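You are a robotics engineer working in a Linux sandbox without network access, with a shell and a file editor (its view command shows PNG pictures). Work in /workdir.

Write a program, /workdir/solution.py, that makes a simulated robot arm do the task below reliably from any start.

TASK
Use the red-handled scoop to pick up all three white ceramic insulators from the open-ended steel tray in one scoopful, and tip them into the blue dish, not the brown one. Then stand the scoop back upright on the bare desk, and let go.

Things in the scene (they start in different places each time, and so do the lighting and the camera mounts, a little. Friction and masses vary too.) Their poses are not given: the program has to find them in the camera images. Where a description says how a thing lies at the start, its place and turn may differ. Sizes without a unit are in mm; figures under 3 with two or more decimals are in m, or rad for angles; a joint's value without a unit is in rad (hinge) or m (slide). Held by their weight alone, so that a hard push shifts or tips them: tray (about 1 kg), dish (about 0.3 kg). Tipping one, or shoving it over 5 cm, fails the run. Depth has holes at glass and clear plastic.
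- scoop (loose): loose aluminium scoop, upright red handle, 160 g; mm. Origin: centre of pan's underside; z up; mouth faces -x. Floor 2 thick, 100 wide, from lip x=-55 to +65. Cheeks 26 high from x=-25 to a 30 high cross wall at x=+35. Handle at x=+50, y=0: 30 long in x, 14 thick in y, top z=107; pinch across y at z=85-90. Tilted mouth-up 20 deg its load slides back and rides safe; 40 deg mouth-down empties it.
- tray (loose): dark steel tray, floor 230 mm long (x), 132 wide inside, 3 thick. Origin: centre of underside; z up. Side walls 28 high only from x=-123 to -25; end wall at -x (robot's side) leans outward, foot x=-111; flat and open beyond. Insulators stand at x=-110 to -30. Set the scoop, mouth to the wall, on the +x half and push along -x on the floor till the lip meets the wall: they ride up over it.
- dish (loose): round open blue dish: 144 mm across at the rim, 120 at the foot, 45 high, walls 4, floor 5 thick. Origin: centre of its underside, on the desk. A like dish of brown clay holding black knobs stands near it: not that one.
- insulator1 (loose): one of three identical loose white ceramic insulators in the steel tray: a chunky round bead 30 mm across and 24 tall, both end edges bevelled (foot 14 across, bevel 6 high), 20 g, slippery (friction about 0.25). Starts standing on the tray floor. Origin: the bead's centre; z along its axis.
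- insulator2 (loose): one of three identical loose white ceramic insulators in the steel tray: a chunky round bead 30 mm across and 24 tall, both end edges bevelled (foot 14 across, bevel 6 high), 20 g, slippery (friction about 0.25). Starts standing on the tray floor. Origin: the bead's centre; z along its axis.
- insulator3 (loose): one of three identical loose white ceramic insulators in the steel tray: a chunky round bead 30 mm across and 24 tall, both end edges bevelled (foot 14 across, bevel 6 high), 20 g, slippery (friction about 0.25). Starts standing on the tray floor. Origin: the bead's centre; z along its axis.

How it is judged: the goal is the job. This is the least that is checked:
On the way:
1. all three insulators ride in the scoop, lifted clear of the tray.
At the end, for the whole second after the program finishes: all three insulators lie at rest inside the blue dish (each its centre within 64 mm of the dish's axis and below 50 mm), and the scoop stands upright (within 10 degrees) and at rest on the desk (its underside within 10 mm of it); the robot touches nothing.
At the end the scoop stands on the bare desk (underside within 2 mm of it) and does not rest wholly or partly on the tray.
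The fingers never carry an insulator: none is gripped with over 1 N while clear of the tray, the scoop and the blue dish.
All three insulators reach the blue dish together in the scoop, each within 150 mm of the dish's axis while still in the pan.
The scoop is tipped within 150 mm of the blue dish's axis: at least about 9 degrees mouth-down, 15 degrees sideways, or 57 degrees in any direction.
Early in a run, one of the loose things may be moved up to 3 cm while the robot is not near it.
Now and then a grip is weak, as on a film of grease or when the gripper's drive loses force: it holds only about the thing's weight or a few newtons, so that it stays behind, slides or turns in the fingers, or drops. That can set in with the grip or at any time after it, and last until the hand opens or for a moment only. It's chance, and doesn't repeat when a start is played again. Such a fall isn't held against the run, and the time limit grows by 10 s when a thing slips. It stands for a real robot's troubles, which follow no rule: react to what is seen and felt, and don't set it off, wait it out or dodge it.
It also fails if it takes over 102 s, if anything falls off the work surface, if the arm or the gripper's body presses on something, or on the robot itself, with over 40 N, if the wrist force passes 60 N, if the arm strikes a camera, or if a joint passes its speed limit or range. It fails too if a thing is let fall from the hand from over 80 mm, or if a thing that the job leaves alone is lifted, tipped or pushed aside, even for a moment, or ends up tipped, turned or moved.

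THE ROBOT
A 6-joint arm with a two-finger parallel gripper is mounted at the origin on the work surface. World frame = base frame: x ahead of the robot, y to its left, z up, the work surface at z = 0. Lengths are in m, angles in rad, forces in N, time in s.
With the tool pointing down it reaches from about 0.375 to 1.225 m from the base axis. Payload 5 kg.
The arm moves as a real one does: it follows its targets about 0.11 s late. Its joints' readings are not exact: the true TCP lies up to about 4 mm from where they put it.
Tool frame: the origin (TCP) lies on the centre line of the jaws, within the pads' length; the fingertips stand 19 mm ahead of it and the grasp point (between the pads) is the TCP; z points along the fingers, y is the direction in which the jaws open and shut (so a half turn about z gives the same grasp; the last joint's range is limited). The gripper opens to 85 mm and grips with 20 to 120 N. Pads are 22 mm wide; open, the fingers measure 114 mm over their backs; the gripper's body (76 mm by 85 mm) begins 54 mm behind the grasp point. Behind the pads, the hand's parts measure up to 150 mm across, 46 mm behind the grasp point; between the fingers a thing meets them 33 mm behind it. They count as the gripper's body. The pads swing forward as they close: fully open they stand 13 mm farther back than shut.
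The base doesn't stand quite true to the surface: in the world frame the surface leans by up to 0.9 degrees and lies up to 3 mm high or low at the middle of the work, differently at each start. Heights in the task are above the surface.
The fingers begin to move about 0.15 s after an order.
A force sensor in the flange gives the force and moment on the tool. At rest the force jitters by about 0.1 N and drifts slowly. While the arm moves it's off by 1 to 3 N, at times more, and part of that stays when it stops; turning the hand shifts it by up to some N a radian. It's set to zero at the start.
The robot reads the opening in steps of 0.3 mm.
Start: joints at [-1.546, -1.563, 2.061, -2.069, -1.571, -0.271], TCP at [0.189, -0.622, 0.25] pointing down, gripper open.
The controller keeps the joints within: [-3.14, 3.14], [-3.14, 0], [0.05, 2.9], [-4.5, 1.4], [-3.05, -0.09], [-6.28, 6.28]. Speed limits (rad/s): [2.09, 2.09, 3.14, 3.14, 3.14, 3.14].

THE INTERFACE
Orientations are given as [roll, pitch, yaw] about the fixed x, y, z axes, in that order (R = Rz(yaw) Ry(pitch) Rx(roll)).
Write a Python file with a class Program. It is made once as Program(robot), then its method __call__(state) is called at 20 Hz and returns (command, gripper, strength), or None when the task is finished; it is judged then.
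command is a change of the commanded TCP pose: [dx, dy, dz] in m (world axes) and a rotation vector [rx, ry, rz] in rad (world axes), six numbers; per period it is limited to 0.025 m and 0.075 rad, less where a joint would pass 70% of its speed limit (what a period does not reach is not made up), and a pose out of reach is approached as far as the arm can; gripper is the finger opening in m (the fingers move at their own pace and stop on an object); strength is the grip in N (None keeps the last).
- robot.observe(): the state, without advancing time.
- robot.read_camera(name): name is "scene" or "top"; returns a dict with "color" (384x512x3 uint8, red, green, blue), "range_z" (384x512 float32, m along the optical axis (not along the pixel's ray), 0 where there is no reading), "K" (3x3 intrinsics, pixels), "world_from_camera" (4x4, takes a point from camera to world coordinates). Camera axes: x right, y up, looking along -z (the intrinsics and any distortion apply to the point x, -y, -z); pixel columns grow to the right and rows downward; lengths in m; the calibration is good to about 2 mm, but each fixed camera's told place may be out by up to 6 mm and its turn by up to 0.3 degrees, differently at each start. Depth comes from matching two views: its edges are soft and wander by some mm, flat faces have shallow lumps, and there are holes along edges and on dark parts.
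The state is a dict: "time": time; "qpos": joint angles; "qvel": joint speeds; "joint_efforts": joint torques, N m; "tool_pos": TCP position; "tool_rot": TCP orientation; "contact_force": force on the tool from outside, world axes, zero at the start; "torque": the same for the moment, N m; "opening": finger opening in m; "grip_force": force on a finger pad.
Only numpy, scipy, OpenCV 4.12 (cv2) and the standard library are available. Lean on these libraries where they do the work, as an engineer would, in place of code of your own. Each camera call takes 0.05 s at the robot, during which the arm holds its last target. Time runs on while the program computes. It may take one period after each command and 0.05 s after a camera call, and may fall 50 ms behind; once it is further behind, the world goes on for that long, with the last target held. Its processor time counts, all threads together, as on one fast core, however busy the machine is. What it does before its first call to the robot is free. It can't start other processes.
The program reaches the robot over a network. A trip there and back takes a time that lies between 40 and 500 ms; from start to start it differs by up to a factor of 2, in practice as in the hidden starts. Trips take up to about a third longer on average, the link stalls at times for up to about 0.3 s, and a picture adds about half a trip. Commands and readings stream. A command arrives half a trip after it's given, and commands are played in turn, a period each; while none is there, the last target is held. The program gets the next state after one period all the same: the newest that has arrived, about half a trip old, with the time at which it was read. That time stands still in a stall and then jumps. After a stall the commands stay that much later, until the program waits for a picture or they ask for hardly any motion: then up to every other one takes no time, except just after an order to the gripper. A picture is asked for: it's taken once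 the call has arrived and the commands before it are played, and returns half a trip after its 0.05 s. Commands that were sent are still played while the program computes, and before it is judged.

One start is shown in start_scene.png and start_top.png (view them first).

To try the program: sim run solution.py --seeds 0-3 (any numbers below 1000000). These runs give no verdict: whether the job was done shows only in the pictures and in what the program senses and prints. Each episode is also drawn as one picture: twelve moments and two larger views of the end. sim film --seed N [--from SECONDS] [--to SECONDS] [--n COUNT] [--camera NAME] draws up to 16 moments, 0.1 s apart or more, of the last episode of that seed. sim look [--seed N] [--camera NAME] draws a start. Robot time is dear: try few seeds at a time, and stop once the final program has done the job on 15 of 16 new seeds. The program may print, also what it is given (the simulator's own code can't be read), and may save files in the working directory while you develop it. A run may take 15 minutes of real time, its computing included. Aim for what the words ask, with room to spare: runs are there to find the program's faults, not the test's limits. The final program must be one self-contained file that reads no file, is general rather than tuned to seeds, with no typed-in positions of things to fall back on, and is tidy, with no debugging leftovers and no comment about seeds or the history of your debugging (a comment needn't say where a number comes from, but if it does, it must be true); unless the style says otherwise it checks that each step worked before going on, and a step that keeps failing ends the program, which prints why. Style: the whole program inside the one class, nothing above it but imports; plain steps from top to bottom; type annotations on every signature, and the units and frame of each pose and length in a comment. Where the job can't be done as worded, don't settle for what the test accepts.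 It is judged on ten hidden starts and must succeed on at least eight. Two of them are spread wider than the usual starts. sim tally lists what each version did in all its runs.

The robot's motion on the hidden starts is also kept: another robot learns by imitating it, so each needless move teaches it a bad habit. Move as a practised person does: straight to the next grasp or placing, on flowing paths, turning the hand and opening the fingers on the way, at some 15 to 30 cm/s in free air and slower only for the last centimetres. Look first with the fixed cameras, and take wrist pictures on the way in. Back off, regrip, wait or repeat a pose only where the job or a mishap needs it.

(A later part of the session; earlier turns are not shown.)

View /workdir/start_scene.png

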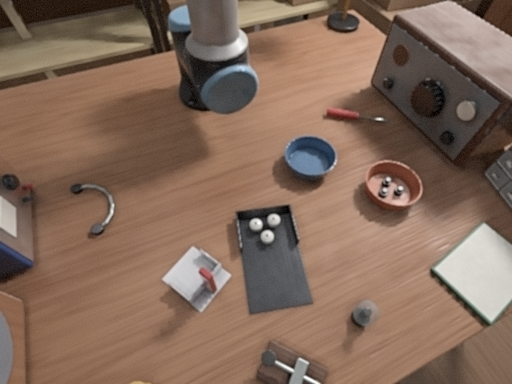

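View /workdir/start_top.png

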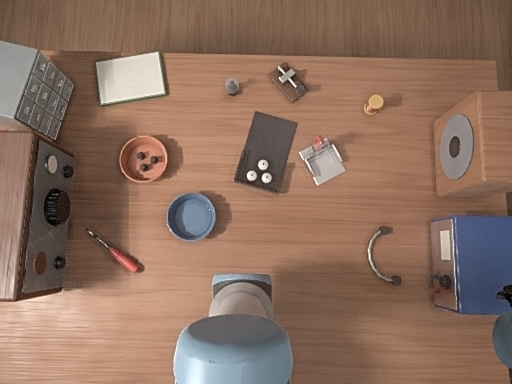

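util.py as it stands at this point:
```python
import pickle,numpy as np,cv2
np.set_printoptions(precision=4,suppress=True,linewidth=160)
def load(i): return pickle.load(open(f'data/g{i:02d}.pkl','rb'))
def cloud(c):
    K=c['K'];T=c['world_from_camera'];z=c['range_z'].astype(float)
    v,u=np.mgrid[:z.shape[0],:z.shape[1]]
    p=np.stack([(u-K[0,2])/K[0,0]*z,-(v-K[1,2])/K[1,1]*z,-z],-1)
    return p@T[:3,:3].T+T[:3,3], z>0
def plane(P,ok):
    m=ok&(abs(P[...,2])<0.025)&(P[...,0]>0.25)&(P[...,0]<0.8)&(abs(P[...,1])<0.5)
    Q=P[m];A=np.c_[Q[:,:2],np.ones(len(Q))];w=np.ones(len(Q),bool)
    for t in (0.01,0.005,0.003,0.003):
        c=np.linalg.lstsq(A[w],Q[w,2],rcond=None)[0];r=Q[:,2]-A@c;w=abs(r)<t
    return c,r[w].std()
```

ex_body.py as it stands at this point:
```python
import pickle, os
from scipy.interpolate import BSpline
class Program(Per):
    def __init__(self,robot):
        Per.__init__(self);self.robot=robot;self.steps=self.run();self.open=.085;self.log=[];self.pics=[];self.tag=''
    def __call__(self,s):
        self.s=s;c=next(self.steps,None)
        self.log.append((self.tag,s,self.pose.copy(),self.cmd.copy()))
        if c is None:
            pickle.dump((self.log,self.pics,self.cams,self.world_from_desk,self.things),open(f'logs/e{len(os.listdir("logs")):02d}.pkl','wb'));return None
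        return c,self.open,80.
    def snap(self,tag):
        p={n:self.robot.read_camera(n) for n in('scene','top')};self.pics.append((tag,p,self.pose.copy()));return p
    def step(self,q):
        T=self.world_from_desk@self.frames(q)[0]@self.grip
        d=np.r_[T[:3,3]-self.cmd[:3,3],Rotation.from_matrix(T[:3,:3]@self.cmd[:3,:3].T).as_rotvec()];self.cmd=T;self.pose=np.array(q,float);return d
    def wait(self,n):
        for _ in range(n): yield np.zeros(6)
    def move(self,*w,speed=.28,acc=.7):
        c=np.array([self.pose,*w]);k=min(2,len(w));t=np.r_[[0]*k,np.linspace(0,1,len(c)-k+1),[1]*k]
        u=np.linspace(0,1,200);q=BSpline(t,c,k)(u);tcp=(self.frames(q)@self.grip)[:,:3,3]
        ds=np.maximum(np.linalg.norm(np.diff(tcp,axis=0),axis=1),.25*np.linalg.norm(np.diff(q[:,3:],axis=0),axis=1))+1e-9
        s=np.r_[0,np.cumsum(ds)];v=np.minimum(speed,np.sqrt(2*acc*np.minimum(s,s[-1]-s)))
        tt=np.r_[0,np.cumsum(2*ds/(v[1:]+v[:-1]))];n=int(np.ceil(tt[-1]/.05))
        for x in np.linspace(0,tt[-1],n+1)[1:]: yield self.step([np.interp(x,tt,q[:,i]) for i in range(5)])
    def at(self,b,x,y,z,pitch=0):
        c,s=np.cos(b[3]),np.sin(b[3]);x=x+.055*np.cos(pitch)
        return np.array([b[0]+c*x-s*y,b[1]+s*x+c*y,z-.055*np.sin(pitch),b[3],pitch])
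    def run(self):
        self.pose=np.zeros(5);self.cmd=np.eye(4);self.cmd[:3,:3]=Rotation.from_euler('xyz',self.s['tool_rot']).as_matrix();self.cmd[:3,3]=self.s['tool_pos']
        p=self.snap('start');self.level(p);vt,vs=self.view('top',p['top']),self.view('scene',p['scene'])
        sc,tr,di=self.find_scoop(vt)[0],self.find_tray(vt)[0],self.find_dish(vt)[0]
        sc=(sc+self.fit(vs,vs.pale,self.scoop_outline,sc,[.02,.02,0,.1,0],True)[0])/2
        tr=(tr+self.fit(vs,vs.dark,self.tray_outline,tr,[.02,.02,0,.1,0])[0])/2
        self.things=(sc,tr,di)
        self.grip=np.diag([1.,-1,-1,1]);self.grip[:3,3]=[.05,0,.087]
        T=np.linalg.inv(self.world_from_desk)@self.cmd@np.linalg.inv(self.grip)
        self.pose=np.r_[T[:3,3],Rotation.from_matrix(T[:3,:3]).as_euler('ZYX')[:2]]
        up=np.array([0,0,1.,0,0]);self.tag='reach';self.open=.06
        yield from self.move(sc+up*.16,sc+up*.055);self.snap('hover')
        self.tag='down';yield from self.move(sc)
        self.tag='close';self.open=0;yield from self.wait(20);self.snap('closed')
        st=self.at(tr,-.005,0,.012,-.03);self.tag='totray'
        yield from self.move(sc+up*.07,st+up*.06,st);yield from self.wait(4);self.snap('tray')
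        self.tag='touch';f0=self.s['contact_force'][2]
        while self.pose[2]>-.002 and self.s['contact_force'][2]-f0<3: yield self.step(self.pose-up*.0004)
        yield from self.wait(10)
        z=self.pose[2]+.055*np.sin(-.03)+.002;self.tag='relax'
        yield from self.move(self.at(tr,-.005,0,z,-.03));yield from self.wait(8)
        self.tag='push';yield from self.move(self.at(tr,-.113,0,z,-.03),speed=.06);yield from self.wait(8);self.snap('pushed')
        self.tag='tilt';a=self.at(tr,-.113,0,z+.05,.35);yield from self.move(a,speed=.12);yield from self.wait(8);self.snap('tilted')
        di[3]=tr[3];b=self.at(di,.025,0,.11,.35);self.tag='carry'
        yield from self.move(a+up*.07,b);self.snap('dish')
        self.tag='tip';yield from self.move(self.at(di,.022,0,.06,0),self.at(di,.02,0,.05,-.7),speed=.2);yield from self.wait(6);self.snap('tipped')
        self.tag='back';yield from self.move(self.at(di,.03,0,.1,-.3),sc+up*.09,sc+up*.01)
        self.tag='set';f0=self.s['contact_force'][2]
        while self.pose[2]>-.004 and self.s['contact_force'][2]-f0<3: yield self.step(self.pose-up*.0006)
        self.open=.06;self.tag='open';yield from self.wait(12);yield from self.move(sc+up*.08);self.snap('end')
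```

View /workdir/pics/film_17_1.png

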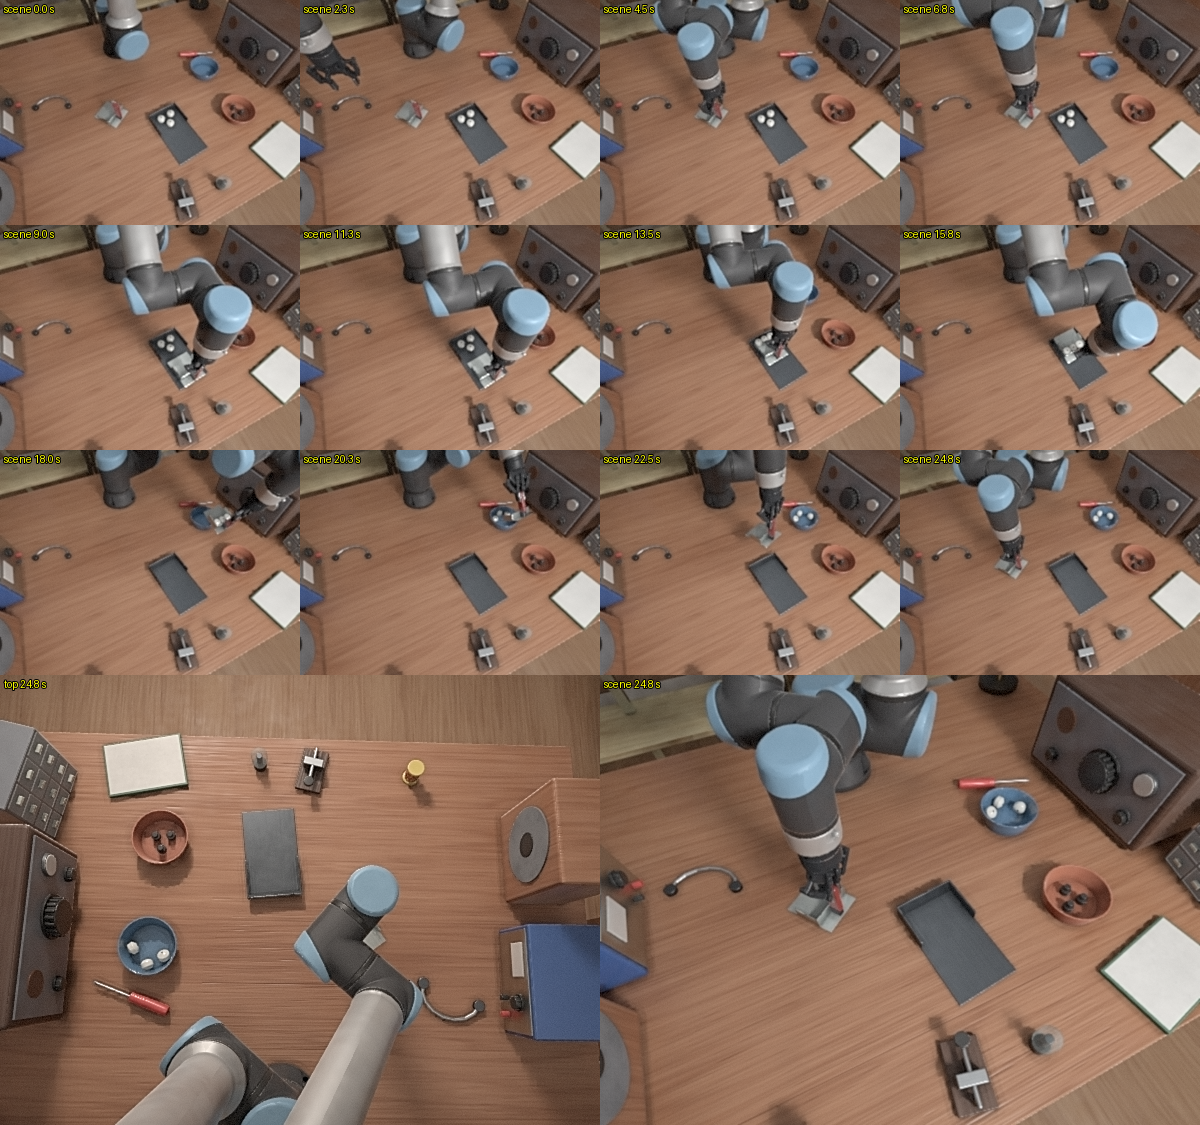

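```bash
cd /workdir; python3 - <<'E'
s=open('ex_body.py').read()
s=s.replace("self.tag=''\n","self.tag='';self.f=open(f'logs/e{os.getpid()}_{int(time.time()*1000)%100000}.pkl','wb')\n")
a=s.index("        self.log.append");b=s.index("        return c,self.open")
s=s[:a]+"        pickle.dump(('s',self.tag,s,self.pose.copy(),self.cmd.copy()),self.f);self.f.flush()\n        if c is None: return None\n"+s[b:]
s=s.replace("self.pics.append((tag,p,self.pose.copy()))","pickle.dump(('p',tag,p,self.pose.copy()),self.f)")
s=s.replace("self.pose-up*.0006","self.pose-up*.0002").replace("sc+up*.01)","sc+up*.004)")
open('ex_body.py','w').write(s)
E
cat per.py ex_body.py > ex.py; sim run ex.py --seeds 2; cat >> util.py <<'E'
def rd(f):
    out=[];f=open(f,'rb')
    while True:
        try: out.append(pickle.load(f))
        except Exception: return out
E
cat > l.py <<'E'
from util import *
import glob,os,sys
L=rd(max(glob.glob('logs/*.pkl'),key=os.path.getmtime))
for i,r in enumerate(L):
    if r[0]=='s' and (r[1] in('touch','relax','set','open','push') or i%3==0):
        s=r[2];print(f"{r[1]:6s} {s['time']:.2f} z{r[3][2]*1000:6.1f} err",((s['tool_pos']-r[4][:3,3])*1000).round(1),'F',s['contact_force'].round(1),'T',s['torque'].round(2),f"{s['opening']*1000:.1f} {s['grip_force']:.0f}")
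pics=[r for r in L if r[0]=='p'][1:]
for n in('scene','top'):
  ims=[cv2.putText(p[2][n]['color'][...,::-1].copy(),p[1],(5,20),0,.7,(0,255,255),2) for p in pics];ims+=[ims[0]*0]*(-len(ims)%4)
  cv2.imwrite(f'v_{n}.png',np.vstack([np.hstack(ims[i:i+4]) for i in range(0,len(ims),4)]))
cv2.imwrite('v.png',np.vstack([cv2.imread('v_scene.png'),cv2.imread('v_top.png')]))
E
python3 l.py
```

View /workdir/v.png

```text
seed 2: ran (26.77 s, 0.12 s of it while the program computed)
  peaks (forces smoothed over 0.04 s; joint_speed as a share of its limit): {'wrist_N': 13.76, 'joint_speed': 0.4}
seed 2 drawn, picture: /workdir/pics/film_18_2.png
1 run
reach  0.78 z 170.4 err [-6.6 -3.9  0.1] F [-0.1 -0.1  0.2] T [ 0.01 -0.   -0.  ] 85.4 0
reach  0.93 z 169.9 err [-26.6 -15.6   0.5] F [-0.6 -0.2  0.3] T [-0.02  0.03  0.  ] 85.4 0
reach  1.07 z 168.8 err [-54.8 -32.2   1.2] F [-1.3 -1.6  0.6] T [-0.07  0.13 -0.  ] 77.8 0
reach  1.23 z 167.3 err [-74.  -44.3   2.1] F [-2.2 -1.9  0.4] T [-0.08  0.14 -0.01] 60.1 0
reach  1.38 z 165.3 err [-79.9 -49.    3.1] F [-0.5 -1.7 -1.5] T [-0.03  0.05  0.  ] 60.1 0
reach  1.52 z 162.9 err [-79.9 -50.1   4.1] F [ 0.9  0.5 -2. ] T [-0.01  0.01 -0.01] 60.1 0
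reach  1.68 z 159.9 err [-79.4 -50.9   5.2] F [ 0.3  0.7 -0.3] T [-0.01  0.01 -0.  ] 60.1 0
reach  1.82 z 156.2 err [-78.8 -51.7   6.6] F [ 1.2  1.  -1.2] T [-0.02  0.02 -0.01] 60.1 0
reach  1.98 z 151.7 err [-78.2 -52.4   8.3] F [-1.5  1.9 -1.5] T [-0.02  0.02 -0.  ] 60.1 0
reach  2.12 z 146.1 err [-77.5 -53.   10.4] F [-0.5  1.6 -0.3] T [-0.03  0.02 -0.02] 60.1 0
reach  2.27 z 139.0 err [-76.7 -53.6  13.1] F [1.  0.7 0.2] T [-0.04  0.02 -0.01] 60.1 0
reach  2.42 z 129.9 err [-75.7 -54.   16.9] F [-1.   3.4  1. ] T [-0.03  0.01 -0.02] 60.1 0
reach  2.58 z 117.5 err [-74.1 -53.9  22.6] F [-0.4  2.1  2.1] T [-0.04  0.02 -0.02] 60.1 0
reach  2.73 z  99.3 err [-71.  -52.7  32.3] F [ 1.   3.6 -1.4] T [-0.04  0.01 -0.02] 60.1 0
reach  2.88 z  75.8 err [-57.8 -43.7  44.5] F [-1.3  2.9 -0.1] T [-0.04  0.01 -0.02] 60.1 0
reach  3.02 z  58.5 err [-31.4 -24.5  45.4] F [0.2 2.  0.5] T [-0.01 -0.04 -0.01] 60.1 0
down   3.92 z  48.1 err [-0.  -0.1  6.9] F [-0.3  2.6  0.9] T [-0.06  0.01 -0.01] 60.1 0
down   4.08 z  27.5 err [-0.  -0.4 27.4] F [-0.1  2.3  0.8] T [-0.06  0.01 -0.  ] 60.1 0
down   4.22 z   6.9 err [ 0.1 -0.7 43.3] F [-0.2  3.1  1.5] T [-0.06  0.01 -0.01] 60.1 0
down   4.38 z   0.0 err [ 0.2 -0.6 33.2] F [-1.6  2.7  1.1] T [-0.06  0.02 -0.01] 60.1 0
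close  4.53 z   0.0 err [-0.1 -0.1 11.7] F [-1.6  3.   0.4] T [-0.05  0.02 -0.02] 60.1 0
close  4.67 z   0.0 err [-0.2  0.1  1.3] F [-0.4  2.6  0.4] T [-0.05  0.02 -0.01] 60.1 0
close  4.83 z   0.0 err [-0.1  0.   0. ] F [-0.   2.9 -0. ] T [-0.05  0.01 -0.01] 51.7 0
close  4.97 z   0.0 err [-0. -0. -0.] F [-0.3  2.6  0.3] T [-0.05  0.02 -0.01] 29.4 0
close  5.12 z   0.0 err [ 0.2 -0.1  0.3] F [0.4 2.3 2. ] T [ 0.09 -0.   -0.01] 13.1 79
close  5.28 z   0.0 err [ 0.2 -0.1  0.2] F [0.3 2.1 2.9] T [ 0.05 -0.06 -0.02] 13.1 79
totray 6.17 z   7.7 err [ 0.  -0.7 -7.5] F [0.4 2.3 3.2] T [ 0.04 -0.07 -0.02] 13.1 79
totray 6.33 z  28.3 err [ -2.8 -10.2 -28.2] F [ 0.3  2.5 -0.3] T [-0.04 -0.03 -0.01] 13.1 79
totray 6.47 z  49.1 err [-11.6 -39.3 -44.5] F [-0.2  3.  -2.9] T [-0.09 -0.02 -0.01] 13.1 79
totray 6.62 z  60.9 err [-20.2 -70.6 -39.4] F [-1.3 -0.2 -2.7] T [-0.27  0.03 -0.01] 13.1 79
totray 6.78 z  67.3 err [-24.  -85.7 -24.8] F [ 0.   2.8 -2.1] T [-0.19  0.   -0.01] 13.1 79
totray 6.92 z  70.5 err [-24.9 -89.1 -14.1] F [0.4 2.  0.8] T [-0.06 -0.02 -0.01] 13.1 79
totray 7.08 z  71.8 err [-25.1 -90.   -7.7] F [ 0.2  2.7 -2.1] T [-0.05 -0.01 -0.02] 13.1 79
totray 7.22 z  71.6 err [-25.2 -90.3  -3.5] F [-0.3  2.4 -1.6] T [-0.05 -0.   -0.01] 13.1 79
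totray 7.38 z  69.8 err [-25.3 -90.4   0. ] F [-1.2  2.6 -0.8] T [-0.05  0.   -0.01] 13.1 79
totray 7.53 z  65.5 err [-25.2 -90.3   4.5] F [ 1.1  2.7 -0.4] T [-0.05  0.01 -0.02] 13.1 79
totray 7.67 z  56.8 err [-24.9 -89.5  11.8] F [ 0.6  1.2 -0.9] T [-0.04  0.02 -0.01] 13.1 79
totray 7.83 z  40.3 err [-22.9 -82.5  24.8] F [-1.9  0.7 -0.4] T [-0.05  0.03 -0.02] 13.1 79
totray 7.97 z  21.3 err [-15.3 -55.6  36.7] F [-1.3  1.9 -0.2] T [-0.02  0.03 -0.01] 13.1 79
totray 8.12 z  13.6 err [ -5.9 -21.8  30.6] F [0.8 4.  0.6] T [ 0.17 -0.01 -0.02] 13.1 79
totray 8.28 z  13.6 err [-1.2 -3.9 12.3] F [-0.6  3.  -2.1] T [ 0.13  0.02 -0.01] 13.1 79
touch  8.38 z  13.2 err [-0.6 -0.7  3.9] F [-0.7  2.9 -2.7] T [ 0.02  0.05 -0.01] 13.1 79
touch  9.07 z  12.8 err [-0.1  0.   0.6] F [-0.4  2.2 -1.2] T [-0.05  0.06 -0.01] 13.1 79
touch  9.12 z  12.4 err [-0.1 -0.   1. ] F [ 0.2  2.  -1.6] T [-0.05  0.05 -0.01] 13.1 79
touch  9.18 z  12.0 err [-0.1 -0.   1.4] F [ 0.   2.3 -1.6] T [-0.05  0.06 -0.01] 13.1 79
touch  9.22 z  11.6 err [-0.1 -0.   1.8] F [ 0.4  2.1 -1.9] T [-0.05  0.06 -0.01] 13.1 79
touch  9.28 z  11.2 err [-0.1 -0.   2.2] F [ 0.4  2.1 -1.5] T [-0.04  0.06 -0.01] 13.1 79
touch  9.32 z  10.8 err [-0.1 -0.   2.4] F [ 0.3  2.  -1.5] T [-0.05  0.05 -0.02] 13.1 79
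touch  9.38 z  10.4 err [-0.1 -0.   2.5] F [-0.1  2.2 -1.4] T [-0.05  0.05 -0.01] 13.1 79
touch  9.43 z  10.0 err [-0.1 -0.   2.5] F [-0.2  2.4 -1.1] T [-0.05  0.06 -0.01] 13.1 79
touch  9.47 z   9.6 err [-0.1 -0.   2.5] F [ 0.1  2.3 -1.4] T [-0.05  0.05 -0.01] 13.1 79
touch  9.53 z   9.2 err [-0.1 -0.   2.5] F [-0.5  1.8 -1.5] T [-0.05  0.06 -0.01] 13.1 79
touch  9.57 z   8.8 err [-0.1 -0.   2.5] F [-0.3  1.8 -1.5] T [-0.05  0.05 -0.01] 13.1 79
touch  9.62 z   8.4 err [-0.1 -0.   2.5] F [-0.7  2.  -0.8] T [-0.05  0.05 -0.02] 13.1 79
touch  9.68 z   8.0 err [-0.2 -0.   2.5] F [-0.3  3.2 -1. ] T [ 0.06 -0.   -0.02] 13.1 79
touch  9.72 z   7.6 err [-0.1 -0.   2.5] F [-0.2  1.8 -1.4] T [-0.1   0.06 -0.01] 13.3 57
touch  9.78 z   7.2 err [-0.2 -0.   2.5] F [-0.4  2.3 -0.9] T [-0.03  0.16 -0.01] 13.9 16
touch  9.82 z   6.8 err [-0.1 -0.   2.6] F [ 0.   2.4 -0.4] T [ 0.03  0.28 -0.02] 13.1 82
touch  9.88 z   6.8 err [ 0.  -0.   2.3] F [0.1 2.  2.8] T [-0.04  0.26 -0.  ] 13.1 82
touch  9.93 z   6.8 err [ 0.2 -0.1  2.1] F [0.2 1.8 5.1] T [-0.05  0.34 -0.  ] 13.1 82
touch  9.97 z   6.8 err [ 0.3 -0.1  1.9] F [1.1 1.3 7.3] T [-0.06  0.43 -0.  ] 13.1 82
touch  10.03 z   6.8 err [ 0.5 -0.1  1.7] F [0.7 2.2 9.7] T [-0.07  0.53 -0.  ] 13.1 83
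touch  10.07 z   6.8 err [ 0.6 -0.1  1.5] F [ 1.   1.2 11.3] T [-0.08  0.62  0.  ] 13.1 83
touch  10.12 z   6.8 err [ 0.8 -0.2  1.3] F [ 1.3  1.1 13.3] T [-0.08  0.75  0.01] 13.1 83
touch  10.18 z   6.8 err [ 0.8 -0.2  1.2] F [ 1.1  1.8 13.7] T [-0.07  0.87  0.  ] 13.1 83
touch  10.22 z   6.8 err [ 0.9 -0.2  1.1] F [ 1.1  1.3 13.6] T [-0.06  0.94  0.01] 13.1 83
touch  10.28 z   6.8 err [ 0.9 -0.2  1.1] F [ 1.   1.5 13.5] T [-0.05  0.97  0.01] 13.1 83
touch  10.32 z   6.8 err [ 0.9 -0.2  1.2] F [ 0.9  1.3 13.7] T [-0.05  0.98  0.01] 13.1 83
relax  10.38 z   7.3 err [ 0.9 -0.2  0.7] F [ 0.6  1.6 14. ] T [-0.06  0.99  0.01] 13.1 83
relax  10.43 z   8.4 err [ 0.9 -0.1 -0.4] F [ 0.7  1.4 13.9] T [-0.05  0.99  0.02] 13.1 83
relax  10.47 z   8.8 err [ 0.9 -0.1 -0.9] F [ 0.9  1.2 13.5] T [-0.05  0.99  0.01] 13.1 83
relax  10.53 z   8.8 err [ 0.9 -0.1 -0.9] F [ 0.7  1.4 13.5] T [-0.05  0.99  0.01] 13.1 83
relax  10.57 z   8.8 err [ 0.9 -0.1 -0.9] F [ 1.2  1.3 13.9] T [-0.04  0.99  0.01] 13.1 83
relax  10.62 z   8.8 err [ 0.9 -0.1 -0.8] F [ 0.8  1.6 13.5] T [-0.02  1.01  0.01] 13.1 83
relax  10.68 z   8.8 err [ 0.8 -0.1 -0.6] F [ 0.5  2.1 10.7] T [0.04 1.11 0.01] 13.1 83
relax  10.72 z   8.8 err [ 0.5 -0.1 -0.3] F [-0.7  2.7  7. ] T [0.06 1.14 0.01] 13.1 83
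relax  10.78 z   8.8 err [ 0.3 -0.1 -0. ] F [-0.9  2.5  4.7] T [0.03 0.92 0.01] 13.1 83
relax  10.82 z   8.8 err [ 0.2 -0.   0.1] F [-0.5  2.2  3.6] T [0.02 0.71 0.01] 13.1 83
relax  10.88 z   8.8 err [ 0.2 -0.   0.2] F [-0.6  1.9  3.3] T [0.   0.59 0.  ] 13.1 83
push   10.93 z   8.8 err [ 1.  -0.2  0.2] F [-0.1  1.8  3.4] T [0.   0.54 0.  ] 13.1 83
push   10.97 z   8.8 err [ 3.5 -0.7  0.2] F [0.1 1.9 3.4] T [0.01 0.52 0.  ] 13.1 83
push   11.03 z   8.8 err [ 6.4 -1.2  0.2] F [-0.1  2.2  3.4] T [0.01 0.52 0.  ] 13.1 83
push   11.07 z   8.8 err [ 9.3 -1.8  0.2] F [0.1 2.1 3.2] T [0.01 0.51 0.  ] 13.1 83
push   11.12 z   8.8 err [12.2 -2.3  0.2] F [0.  1.9 3.3] T [ 0.01  0.51 -0.01] 13.1 83
push   11.18 z   8.8 err [15.1 -2.8  0.2] F [0.8 1.9 3.8] T [-0.01  0.22 -0.01] 13.1 83
push   11.22 z   8.8 err [17.5 -3.3  0.3] F [2.  1.7 3.7] T [-0.01  0.03 -0.01] 13.1 82
push   11.28 z   8.8 err [19.  -3.6  0.3] F [1.3 2.7 4.1] T [-0.04  0.07 -0.01] 13.1 82
push   11.32 z   8.8 err [19.6 -3.7  0.3] F [0.6 1.7 3.2] T [-0.01  0.12 -0.01] 13.1 82
push   11.38 z   8.8 err [19.9 -3.8  0.3] F [1.  1.2 3.2] T [-0.    0.13 -0.  ] 13.1 82
push   11.43 z   8.8 err [19.9 -3.8  0.3] F [1.4 2.6 3.7] T [-0.    0.16 -0.01] 13.1 82
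push   11.47 z   8.8 err [20.  -3.8  0.3] F [0.9 1.8 3.5] T [-0.01  0.14  0.  ] 13.1 82
push   11.53 z   8.8 err [20.  -3.8  0.3] F [1.2 2.2 2.1] T [ 0.    0.15 -0.01] 13.1 82
push   11.57 z   8.8 err [20.  -3.8  0.3] F [1.6 2.  2.6] T [-0.    0.15 -0.  ] 13.1 82
push   11.62 z   8.8 err [20.  -3.8  0.3] F [2.  2.5 2.2] T [-0.01  0.15 -0.01] 13.1 82
push   11.68 z   8.8 err [20.  -3.8  0.3] F [0.4 1.7 2.4] T [-0.    0.14 -0.01] 13.1 82
push   11.72 z   8.8 err [20.  -3.8  0.3] F [1.3 2.6 3.6] T [-0.01  0.15 -0.  ] 13.1 82
push   11.78 z   8.8 err [20.  -3.8  0.3] F [1.4 2.5 3.3] T [-0.02  0.15 -0.  ] 13.1 82
push   11.82 z   8.8 err [20.  -3.8  0.3] F [1.  1.5 3.2] T [-0.01  0.15  0.  ] 13.1 82
push   11.88 z   8.8 err [20.  -3.8  0.3] F [1.6 2.  3.2] T [-0.02  0.15 -0.02] 13.1 82
push   11.93 z   8.8 err [20.  -3.8  0.3] F [1.3 2.  3.3] T [-0.02  0.13 -0.01] 13.1 82
push   11.97 z   8.8 err [20.  -3.8  0.3] F [1.8 2.6 3.5] T [-0.02  0.13 -0.01] 13.1 82
push   12.03 z   8.8 err [20.  -3.8  0.3] F [1.2 2.1 2.4] T [-0.01  0.13 -0.  ] 13.1 82
push   12.07 z   8.8 err [20.  -3.8  0.3] F [1.4 2.5 2.4] T [-0.    0.13 -0.  ] 13.1 82
push   12.12 z   8.8 err [20.  -3.8  0.2] F [1.6 2.1 1.8] T [-0.02  0.13 -0.01] 13.1 82
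push   12.18 z   8.8 err [20.  -3.8  0.2] F [1.5 2.7 2.2] T [-0.02  0.13 -0.01] 13.1 82
push   12.22 z   8.8 err [20.  -3.8  0.2] F [2.3 1.3 2.6] T [-0.02  0.13  0.  ] 13.1 82
push   12.28 z   8.8 err [20.  -3.8  0.2] F [1.4 1.3 3. ] T [-0.03  0.13 -0.  ] 13.1 82
push   12.32 z   8.8 err [20.  -3.8  0.2] F [1.3 2.1 2.8] T [-0.02  0.12  0.  ] 13.1 82
push   12.38 z   8.8 err [20.  -3.8  0.2] F [1.2 2.6 2.5] T [-0.02  0.1  -0.01] 13.1 82
push   12.43 z   8.8 err [20.  -3.8  0.2] F [1.2 2.9 2.7] T [-0.02  0.11 -0.01] 13.1 82
push   12.47 z   8.8 err [20.  -3.8  0.2] F [1.  1.6 2.8] T [-0.02  0.11 -0.  ] 13.1 82
push   12.53 z   8.8 err [20.  -3.8  0.2] F [1.6 1.3 2.3] T [-0.02  0.12 -0.01] 13.1 82
push   12.57 z   8.8 err [20.  -3.8  0.2] F [1.7 2.2 2.2] T [-0.02  0.11 -0.01] 13.1 82
push   12.62 z   8.8 err [20.  -3.8  0.2] F [0.8 1.4 3.1] T [-0.03  0.11 -0.01] 13.1 82
push   12.68 z   8.8 err [20.  -3.8  0.2] F [0.9 2.  3.1] T [-0.02  0.11 -0.01] 13.1 82
push   12.72 z   8.8 err [19.5 -3.7  0.2] F [2.3 1.6 3.2] T [-0.03  0.12 -0.01] 13.1 82
push   12.78 z   8.8 err [17.5 -3.3  0.2] F [1.8 3.1 2.6] T [-0.03  0.1  -0.  ] 13.1 82
push   12.82 z   8.8 err [14.6 -2.7  0.3] F [1.8 2.6 3.6] T [-0.08 -0.09 -0.02] 13.1 82
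push   12.88 z   8.8 err [11.7 -2.2  0.3] F [1.  3.2 2.9] T [-0.04  0.06 -0.02] 13.1 82
push   12.93 z   8.8 err [ 8.7 -1.6  0.3] F [0.7 2.2 2.6] T [-0.05  0.05 -0.01] 13.1 82
push   12.97 z   8.8 err [ 5.8 -1.1  0.2] F [1.  2.1 2.5] T [-0.03  0.1  -0.01] 13.1 82
push   13.03 z   8.8 err [ 3.3 -0.6  0.3] F [0.5 2.5 3.4] T [-0.02  0.16 -0.01] 13.1 82
push   13.07 z   8.8 err [ 1.6 -0.3  0.2] F [1.2 1.9 3.4] T [-0.03  0.17  0.  ] 13.1 82
push   13.12 z   8.8 err [ 0.8 -0.1  0.2] F [1.2 2.5 3.2] T [-0.02  0.13 -0.01] 13.1 82
push   13.18 z   8.8 err [ 0.5 -0.1  0.3] F [1.2 1.8 3. ] T [-0.05  0.09 -0.02] 13.1 82
tilt   13.97 z  11.1 err [-2.   0.4 -0.6] F [1.4 2.  2.7] T [ 0.02  0.05 -0.02] 13.1 82
tilt   14.12 z  16.4 err [-7.2  1.4 -2.3] F [1.  1.9 2.2] T [ 0.02  0.06 -0.03] 13.1 82
tilt   14.28 z  21.8 err [-11.1   2.2  -3.5] F [-1.1  2.6 -3.1] T [-0.04  0.07 -0.  ] 13.1 81
tilt   14.43 z  27.2 err [-11.1   2.1  -3. ] F [ 0.1  2.  -2.5] T [-0.1  -0.22 -0.01] 13.1 81
tilt   14.57 z  32.6 err [-10.3   2.   -2.1] F [-1.2  3.1 -2.4] T [-0.14 -0.42 -0.01] 13.1 81
tilt   14.72 z  37.3 err [-9.1  1.7 -1.3] F [-0.5  2.7 -2.3] T [-0.16 -0.62 -0.02] 13.1 81
tilt   14.88 z  38.3 err [-5.4  1.  -0.6] F [-0.4  2.5 -3.2] T [-0.2  -0.8  -0.01] 13.1 81
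tilt   15.03 z  38.3 err [-1.6  0.3 -0.3] F [-0.6  2.  -3.1] T [-0.25 -1.02 -0.03] 13.1 81
tilt   15.18 z  38.3 err [-0.1 -0.  -0.2] F [-0.7  3.1 -3.6] T [-0.25 -1.07 -0.03] 13.1 81
carry  15.28 z  39.2 err [-0.1 -0.  -1. ] F [ 0.2  2.6 -3.8] T [-0.29 -1.37  0.02] 13.1 81
carry  16.07 z  51.2 err [ -0.4  -1.4 -13. ] F [-0.5  2.9 -2.8] T [-0.24 -1.02 -0.03] 13.1 81
carry  16.23 z  73.2 err [ -2.8 -15.5 -34.6] F [-0.5  2.3 -3.5] T [-0.24 -1.07 -0.01] 13.1 81
carry  16.38 z  89.0 err [ -8.5 -49.1 -42. ] F [ 0.3  1.3 -4.5] T [-0.34 -1.06  0.02] 13.1 81
carry  16.52 z  94.1 err [-12.9 -78.  -27.8] F [ 0.2 -1.  -3.6] T [-0.49 -0.98  0.09] 13.1 81
carry  16.68 z  94.1 err [-14. -87. -10.] F [-1.4  1.5 -2.8] T [-0.32 -0.96  0.02] 13.1 81
carry  16.82 z  92.3 err [-12.  -75.   -0.5] F [-1.2  1.6 -1.9] T [-0.24 -0.99 -0.01] 13.1 81
carry  16.98 z  91.3 err [ -7.7 -47.9   2.2] F [ 0.6  2.4 -3.1] T [-0.11 -1.02 -0.06] 13.1 81
tip    17.07 z  90.8 err [ -4.3 -27.8   1.7] F [ 1.4  4.1 -2.6] T [-0.08 -1.04 -0.08] 13.1 81
tip    17.88 z  86.7 err [ 3.6 -0.7  0.1] F [ 0.1  1.9 -3.3] T [-0.24 -1.01 -0.03] 13.1 81
tip    18.02 z  80.4 err [11.8 -2.3 -1.3] F [ 0.4  1.6 -3. ] T [-0.24 -1.07 -0.  ] 13.1 81
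tip    18.18 z  76.3 err [19.8 -3.8 -4.8] F [ 2.2  1.4 -3. ] T [-0.25 -1.01 -0.02] 13.1 81
tip    18.32 z  74.4 err [24.4 -4.6 -8.1] F [ 1.8  2.4 -2.2] T [-0.18 -0.69 -0.01] 13.1 81
tip    18.48 z  74.1 err [26.9 -4.9 -9.8] F [ 1.3  3.4 -3. ] T [-0.11 -0.33 -0.  ] 13.1 81
tip    18.62 z  75.0 err [ 28.8  -5.3 -10.3] F [ 0.4  2.  -2.3] T [-0.05  0.02 -0.01] 13.1 81
tip    18.77 z  77.1 err [ 30.3  -5.5 -10. ] F [ 1.3  4.5 -2.1] T [ 0.01  0.35 -0.01] 13.1 81
tip    18.93 z  80.1 err [31.3 -5.7 -9.2] F [-0.1  2.6 -3.4] T [ 0.05  0.69 -0.  ] 13.1 81
tip    19.07 z  83.5 err [30.7 -5.5 -7.7] F [-1.3  1.8 -2.9] T [ 0.13  0.98 -0.02] 13.1 81
tip    19.23 z  85.3 err [22.8 -4.  -5.1] F [-0.3  2.  -0.2] T [ 0.18  1.31 -0.01] 12.8 87
tip    19.38 z  85.4 err [ 9.9 -1.7 -2.4] F [-1.3  3.7 -2.5] T [ 0.25  1.54 -0.  ] 12.8 86
tip    19.52 z  85.4 err [ 1.7 -0.3 -1.1] F [-1.7  2.5 -1.3] T [ 0.28  1.78 -0.03] 12.8 87
back   19.62 z  85.8 err [-0.7  0.1 -1.1] F [-1.6  2.3 -1.7] T [ 0.27  1.76 -0.02] 12.8 87
back   20.43 z  89.5 err [-8.   3.  -5.1] F [-0.9  2.9 -0.7] T [ 0.27  1.72 -0.02] 12.8 87
back   20.57 z  97.0 err [-22.8  19.3 -13. ] F [-1.7  2.9 -2.2] T [ 0.28  1.79 -0.02] 12.8 87
back   20.73 z 103.2 err [-31.7  54.3 -15.3] F [-1.8  4.3 -2.1] T [0.33 1.78 0.02] 12.8 87
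back   20.88 z 105.9 err [-25.9  82.1  -9.5] F [-2.1  4.1 -0.9] T [0.45 1.45 0.12] 12.8 87
back   21.02 z 106.9 err [-15.1  91.   -2. ] F [0.3 5.8 1.3] T [0.21 1.   0.01] 12.8 87
back   21.18 z 106.9 err [-8.6 92.3  1.9] F [-1.3  3.5 -0.9] T [ 0.11  0.86 -0.02] 12.8 87
back   21.32 z 106.3 err [-4.6 92.6  3.9] F [-0.6  4.5 -0.2] T [ 0.06  0.73 -0.01] 12.8 87
back   21.48 z 105.1 err [-2.  92.7  5.2] F [-0.3  2.8 -1.4] T [ 0.04  0.62 -0.01] 12.8 87
back   21.62 z 103.5 err [ 0.  92.7  6. ] F [-2.2  4.5 -1.8] T [ 0.03  0.53 -0.02] 12.8 87
back   21.77 z 101.4 err [ 1.4 92.6  6.9] F [-1.1  2.2 -1. ] T [ 0.01  0.46 -0.02] 12.8 87
back   21.93 z  98.3 err [ 2.  92.5  8.4] F [ 0.4  3.3 -0.8] T [-0.01  0.4  -0.01] 12.8 87
back   22.07 z  94.0 err [ 2.2 92.3 10.8] F [ 0.7  2.7 -0.2] T [-0.02  0.34 -0.01] 12.8 87
back   22.23 z  88.0 err [ 2.2 91.8 14.1] F [-0.4  2.4 -1.7] T [-0.02  0.29 -0.02] 12.8 87
back   22.38 z  79.6 err [ 2.2 91.  18.5] F [ 0.9  2.1 -0.5] T [-0.03  0.24 -0.01] 12.8 87
back   22.52 z  67.4 err [ 2.2 89.3 25.2] F [-0.   3.5 -1.4] T [-0.04  0.18 -0.01] 12.8 87
back   22.68 z  48.5 err [ 2.2 84.9 36.3] F [-0.   2.7 -1.7] T [-0.05  0.12 -0.02] 12.8 87
back   22.82 z  24.3 err [ 1.8 66.6 48.7] F [ 0.1  3.2 -1.4] T [-0.07  0.06 -0.01] 12.8 87
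back   22.98 z   7.4 err [ 1.1 34.3 47.4] F [-1.3  1.2 -2.3] T [-0.18  0.01 -0.01] 12.8 87
set    23.12 z   3.8 err [ 0.3  9.3 26.9] F [-1.1  1.  -0.6] T [-0.28 -0.02 -0.01] 12.8 87
set    23.18 z   3.6 err [ 0.1  5.  19.5] F [-0.   2.1 -2.4] T [-0.24 -0.02 -0.01] 12.8 87
set    23.23 z   3.4 err [-0.1  2.5 13.1] F [ 0.7  1.7 -2. ] T [-0.19 -0.02 -0.02] 12.8 87
set    23.27 z   3.2 err [-0.2  1.2  8.1] F [-0.5  2.5 -3. ] T [-0.13 -0.02 -0.01] 12.8 87
set    23.32 z   3.0 err [-0.3  0.6  4.6] F [-0.4  2.8 -2.6] T [-0.09 -0.02 -0.02] 12.8 87
set    23.38 z   2.8 err [-0.3  0.3  2.6] F [-0.4  3.3 -1.7] T [-0.11 -0.09 -0.02] 12.8 87
open   23.43 z   2.8 err [-0.2  0.1  1.6] F [0.  2.9 5.8] T [ 0.37  0.47 -0.06] 12.8 88
open   23.48 z   2.8 err [ 0.  -0.1  1.3] F [-0.7  3.9  8.7] T [ 0.72  0.93 -0.1 ] 12.8 88
open   23.52 z   2.8 err [ 0.2 -0.1  1.1] F [-1.1  3.9 10.5] T [ 0.87  1.17 -0.12] 12.8 88
open   23.57 z   2.8 err [ 0.2 -0.2  1. ] F [-0.6  4.3 11.9] T [ 0.97  1.31 -0.13] 12.8 88
open   23.62 z   2.8 err [ 0.3 -0.2  0.9] F [0.8 3.9 8.5] T [ 0.61  0.42 -0.17] 12.8 88
open   23.68 z   2.8 err [ 0.4 -0.3  0.8] F [ 1.2  4.4 10.5] T [ 0.75  0.49 -0.16] 12.8 88
open   23.73 z   2.8 err [ 0.5 -0.3  0.7] F [ 0.2  4.1 11. ] T [ 0.86  0.63 -0.16] 12.8 88
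open   23.77 z   2.8 err [ 0.4 -0.3  0.7] F [0.6 3.6 1.6] T [ 0.05 -0.09 -0.02] 14.4 1
open   23.82 z   2.8 err [ 0.1 -0.1  0.3] F [-0.7  2.6  0.5] T [-0.05  0.03 -0.02] 21.2 0
open   23.88 z   2.8 err [ 0.  -0.   0.1] F [-0.5  2.5  0.9] T [-0.05  0.02 -0.02] 28.8 0
open   23.93 z   2.8 err [-0. -0.  0.] F [-0.8  2.6  0.8] T [-0.06  0.02 -0.01] 36.2 0
open   23.98 z   2.8 err [-0. -0.  0.] F [-0.5  2.6  0.9] T [-0.06  0.01 -0.01] 43.5 0
open   24.02 z   3.6 err [-0.   0.  -0.8] F [-1.   2.8  0.9] T [-0.06  0.02 -0.01] 51.1 0
open   24.07 z   6.0 err [-0.   0.  -3.2] F [-0.4  2.6  1.1] T [-0.06  0.03 -0.01] 58.5 0
open   24.12 z   9.9 err [ 0.   0.1 -7.1] F [0.  2.7 1.2] T [-0.06  0.02 -0.01] 59.8 0
open   24.18 z  15.4 err [  0.    0.2 -12.6] F [0.1 2.6 0.7] T [-0.06  0.02 -0.01] 60.1 0
open   24.23 z  22.5 err [  0.    0.3 -19.7] F [-0.4  2.6  0.9] T [-0.06  0.02 -0.01] 60.1 0
open   24.27 z  31.2 err [  0.    0.4 -28.3] F [-0.3  2.6  0.7] T [-0.06  0.02 -0.01] 60.1 0
open   24.32 z  41.4 err [ -0.    0.6 -38. ] F [-0.6  2.9  0.2] T [-0.06  0.02 -0.01] 60.1 0
open   24.38 z  51.6 err [ -0.1   0.7 -46.7] F [-0.3  2.4 -0.7] T [-0.05  0.02 -0.01] 60.1 0
open   24.43 z  60.3 err [ -0.1   0.8 -52.6] F [-0.9  2.7 -0.9] T [-0.04  0.02 -0.02] 60.1 0
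open   24.48 z  67.4 err [ -0.1   0.9 -55.3] F [-0.   2.1 -0.1] T [-0.05  0.02 -0.01] 60.1 0
open   24.52 z  72.9 err [ -0.1   0.8 -54.9] F [-0.7  1.5 -1.2] T [-0.04  0.01 -0.02] 60.1 0
open   24.57 z  76.8 err [ -0.1   0.8 -51.4] F [ 0.2  2.  -1.4] T [-0.04  0.01 -0.02] 60.1 0
open   24.62 z  79.2 err [ -0.    0.7 -44.9] F [ 0.2  2.6 -1.4] T [-0.04  0.01 -0.02] 60.1 0
open   24.68 z  80.0 err [  0.1   0.5 -36.1] F [-0.3  1.7 -0.9] T [-0.04  0.01 -0.01] 60.1 0
open   24.73 z  80.0 err [  0.2   0.2 -26.9] F [-0.5  1.9 -1. ] T [-0.05  0.   -0.02] 60.1 0
```

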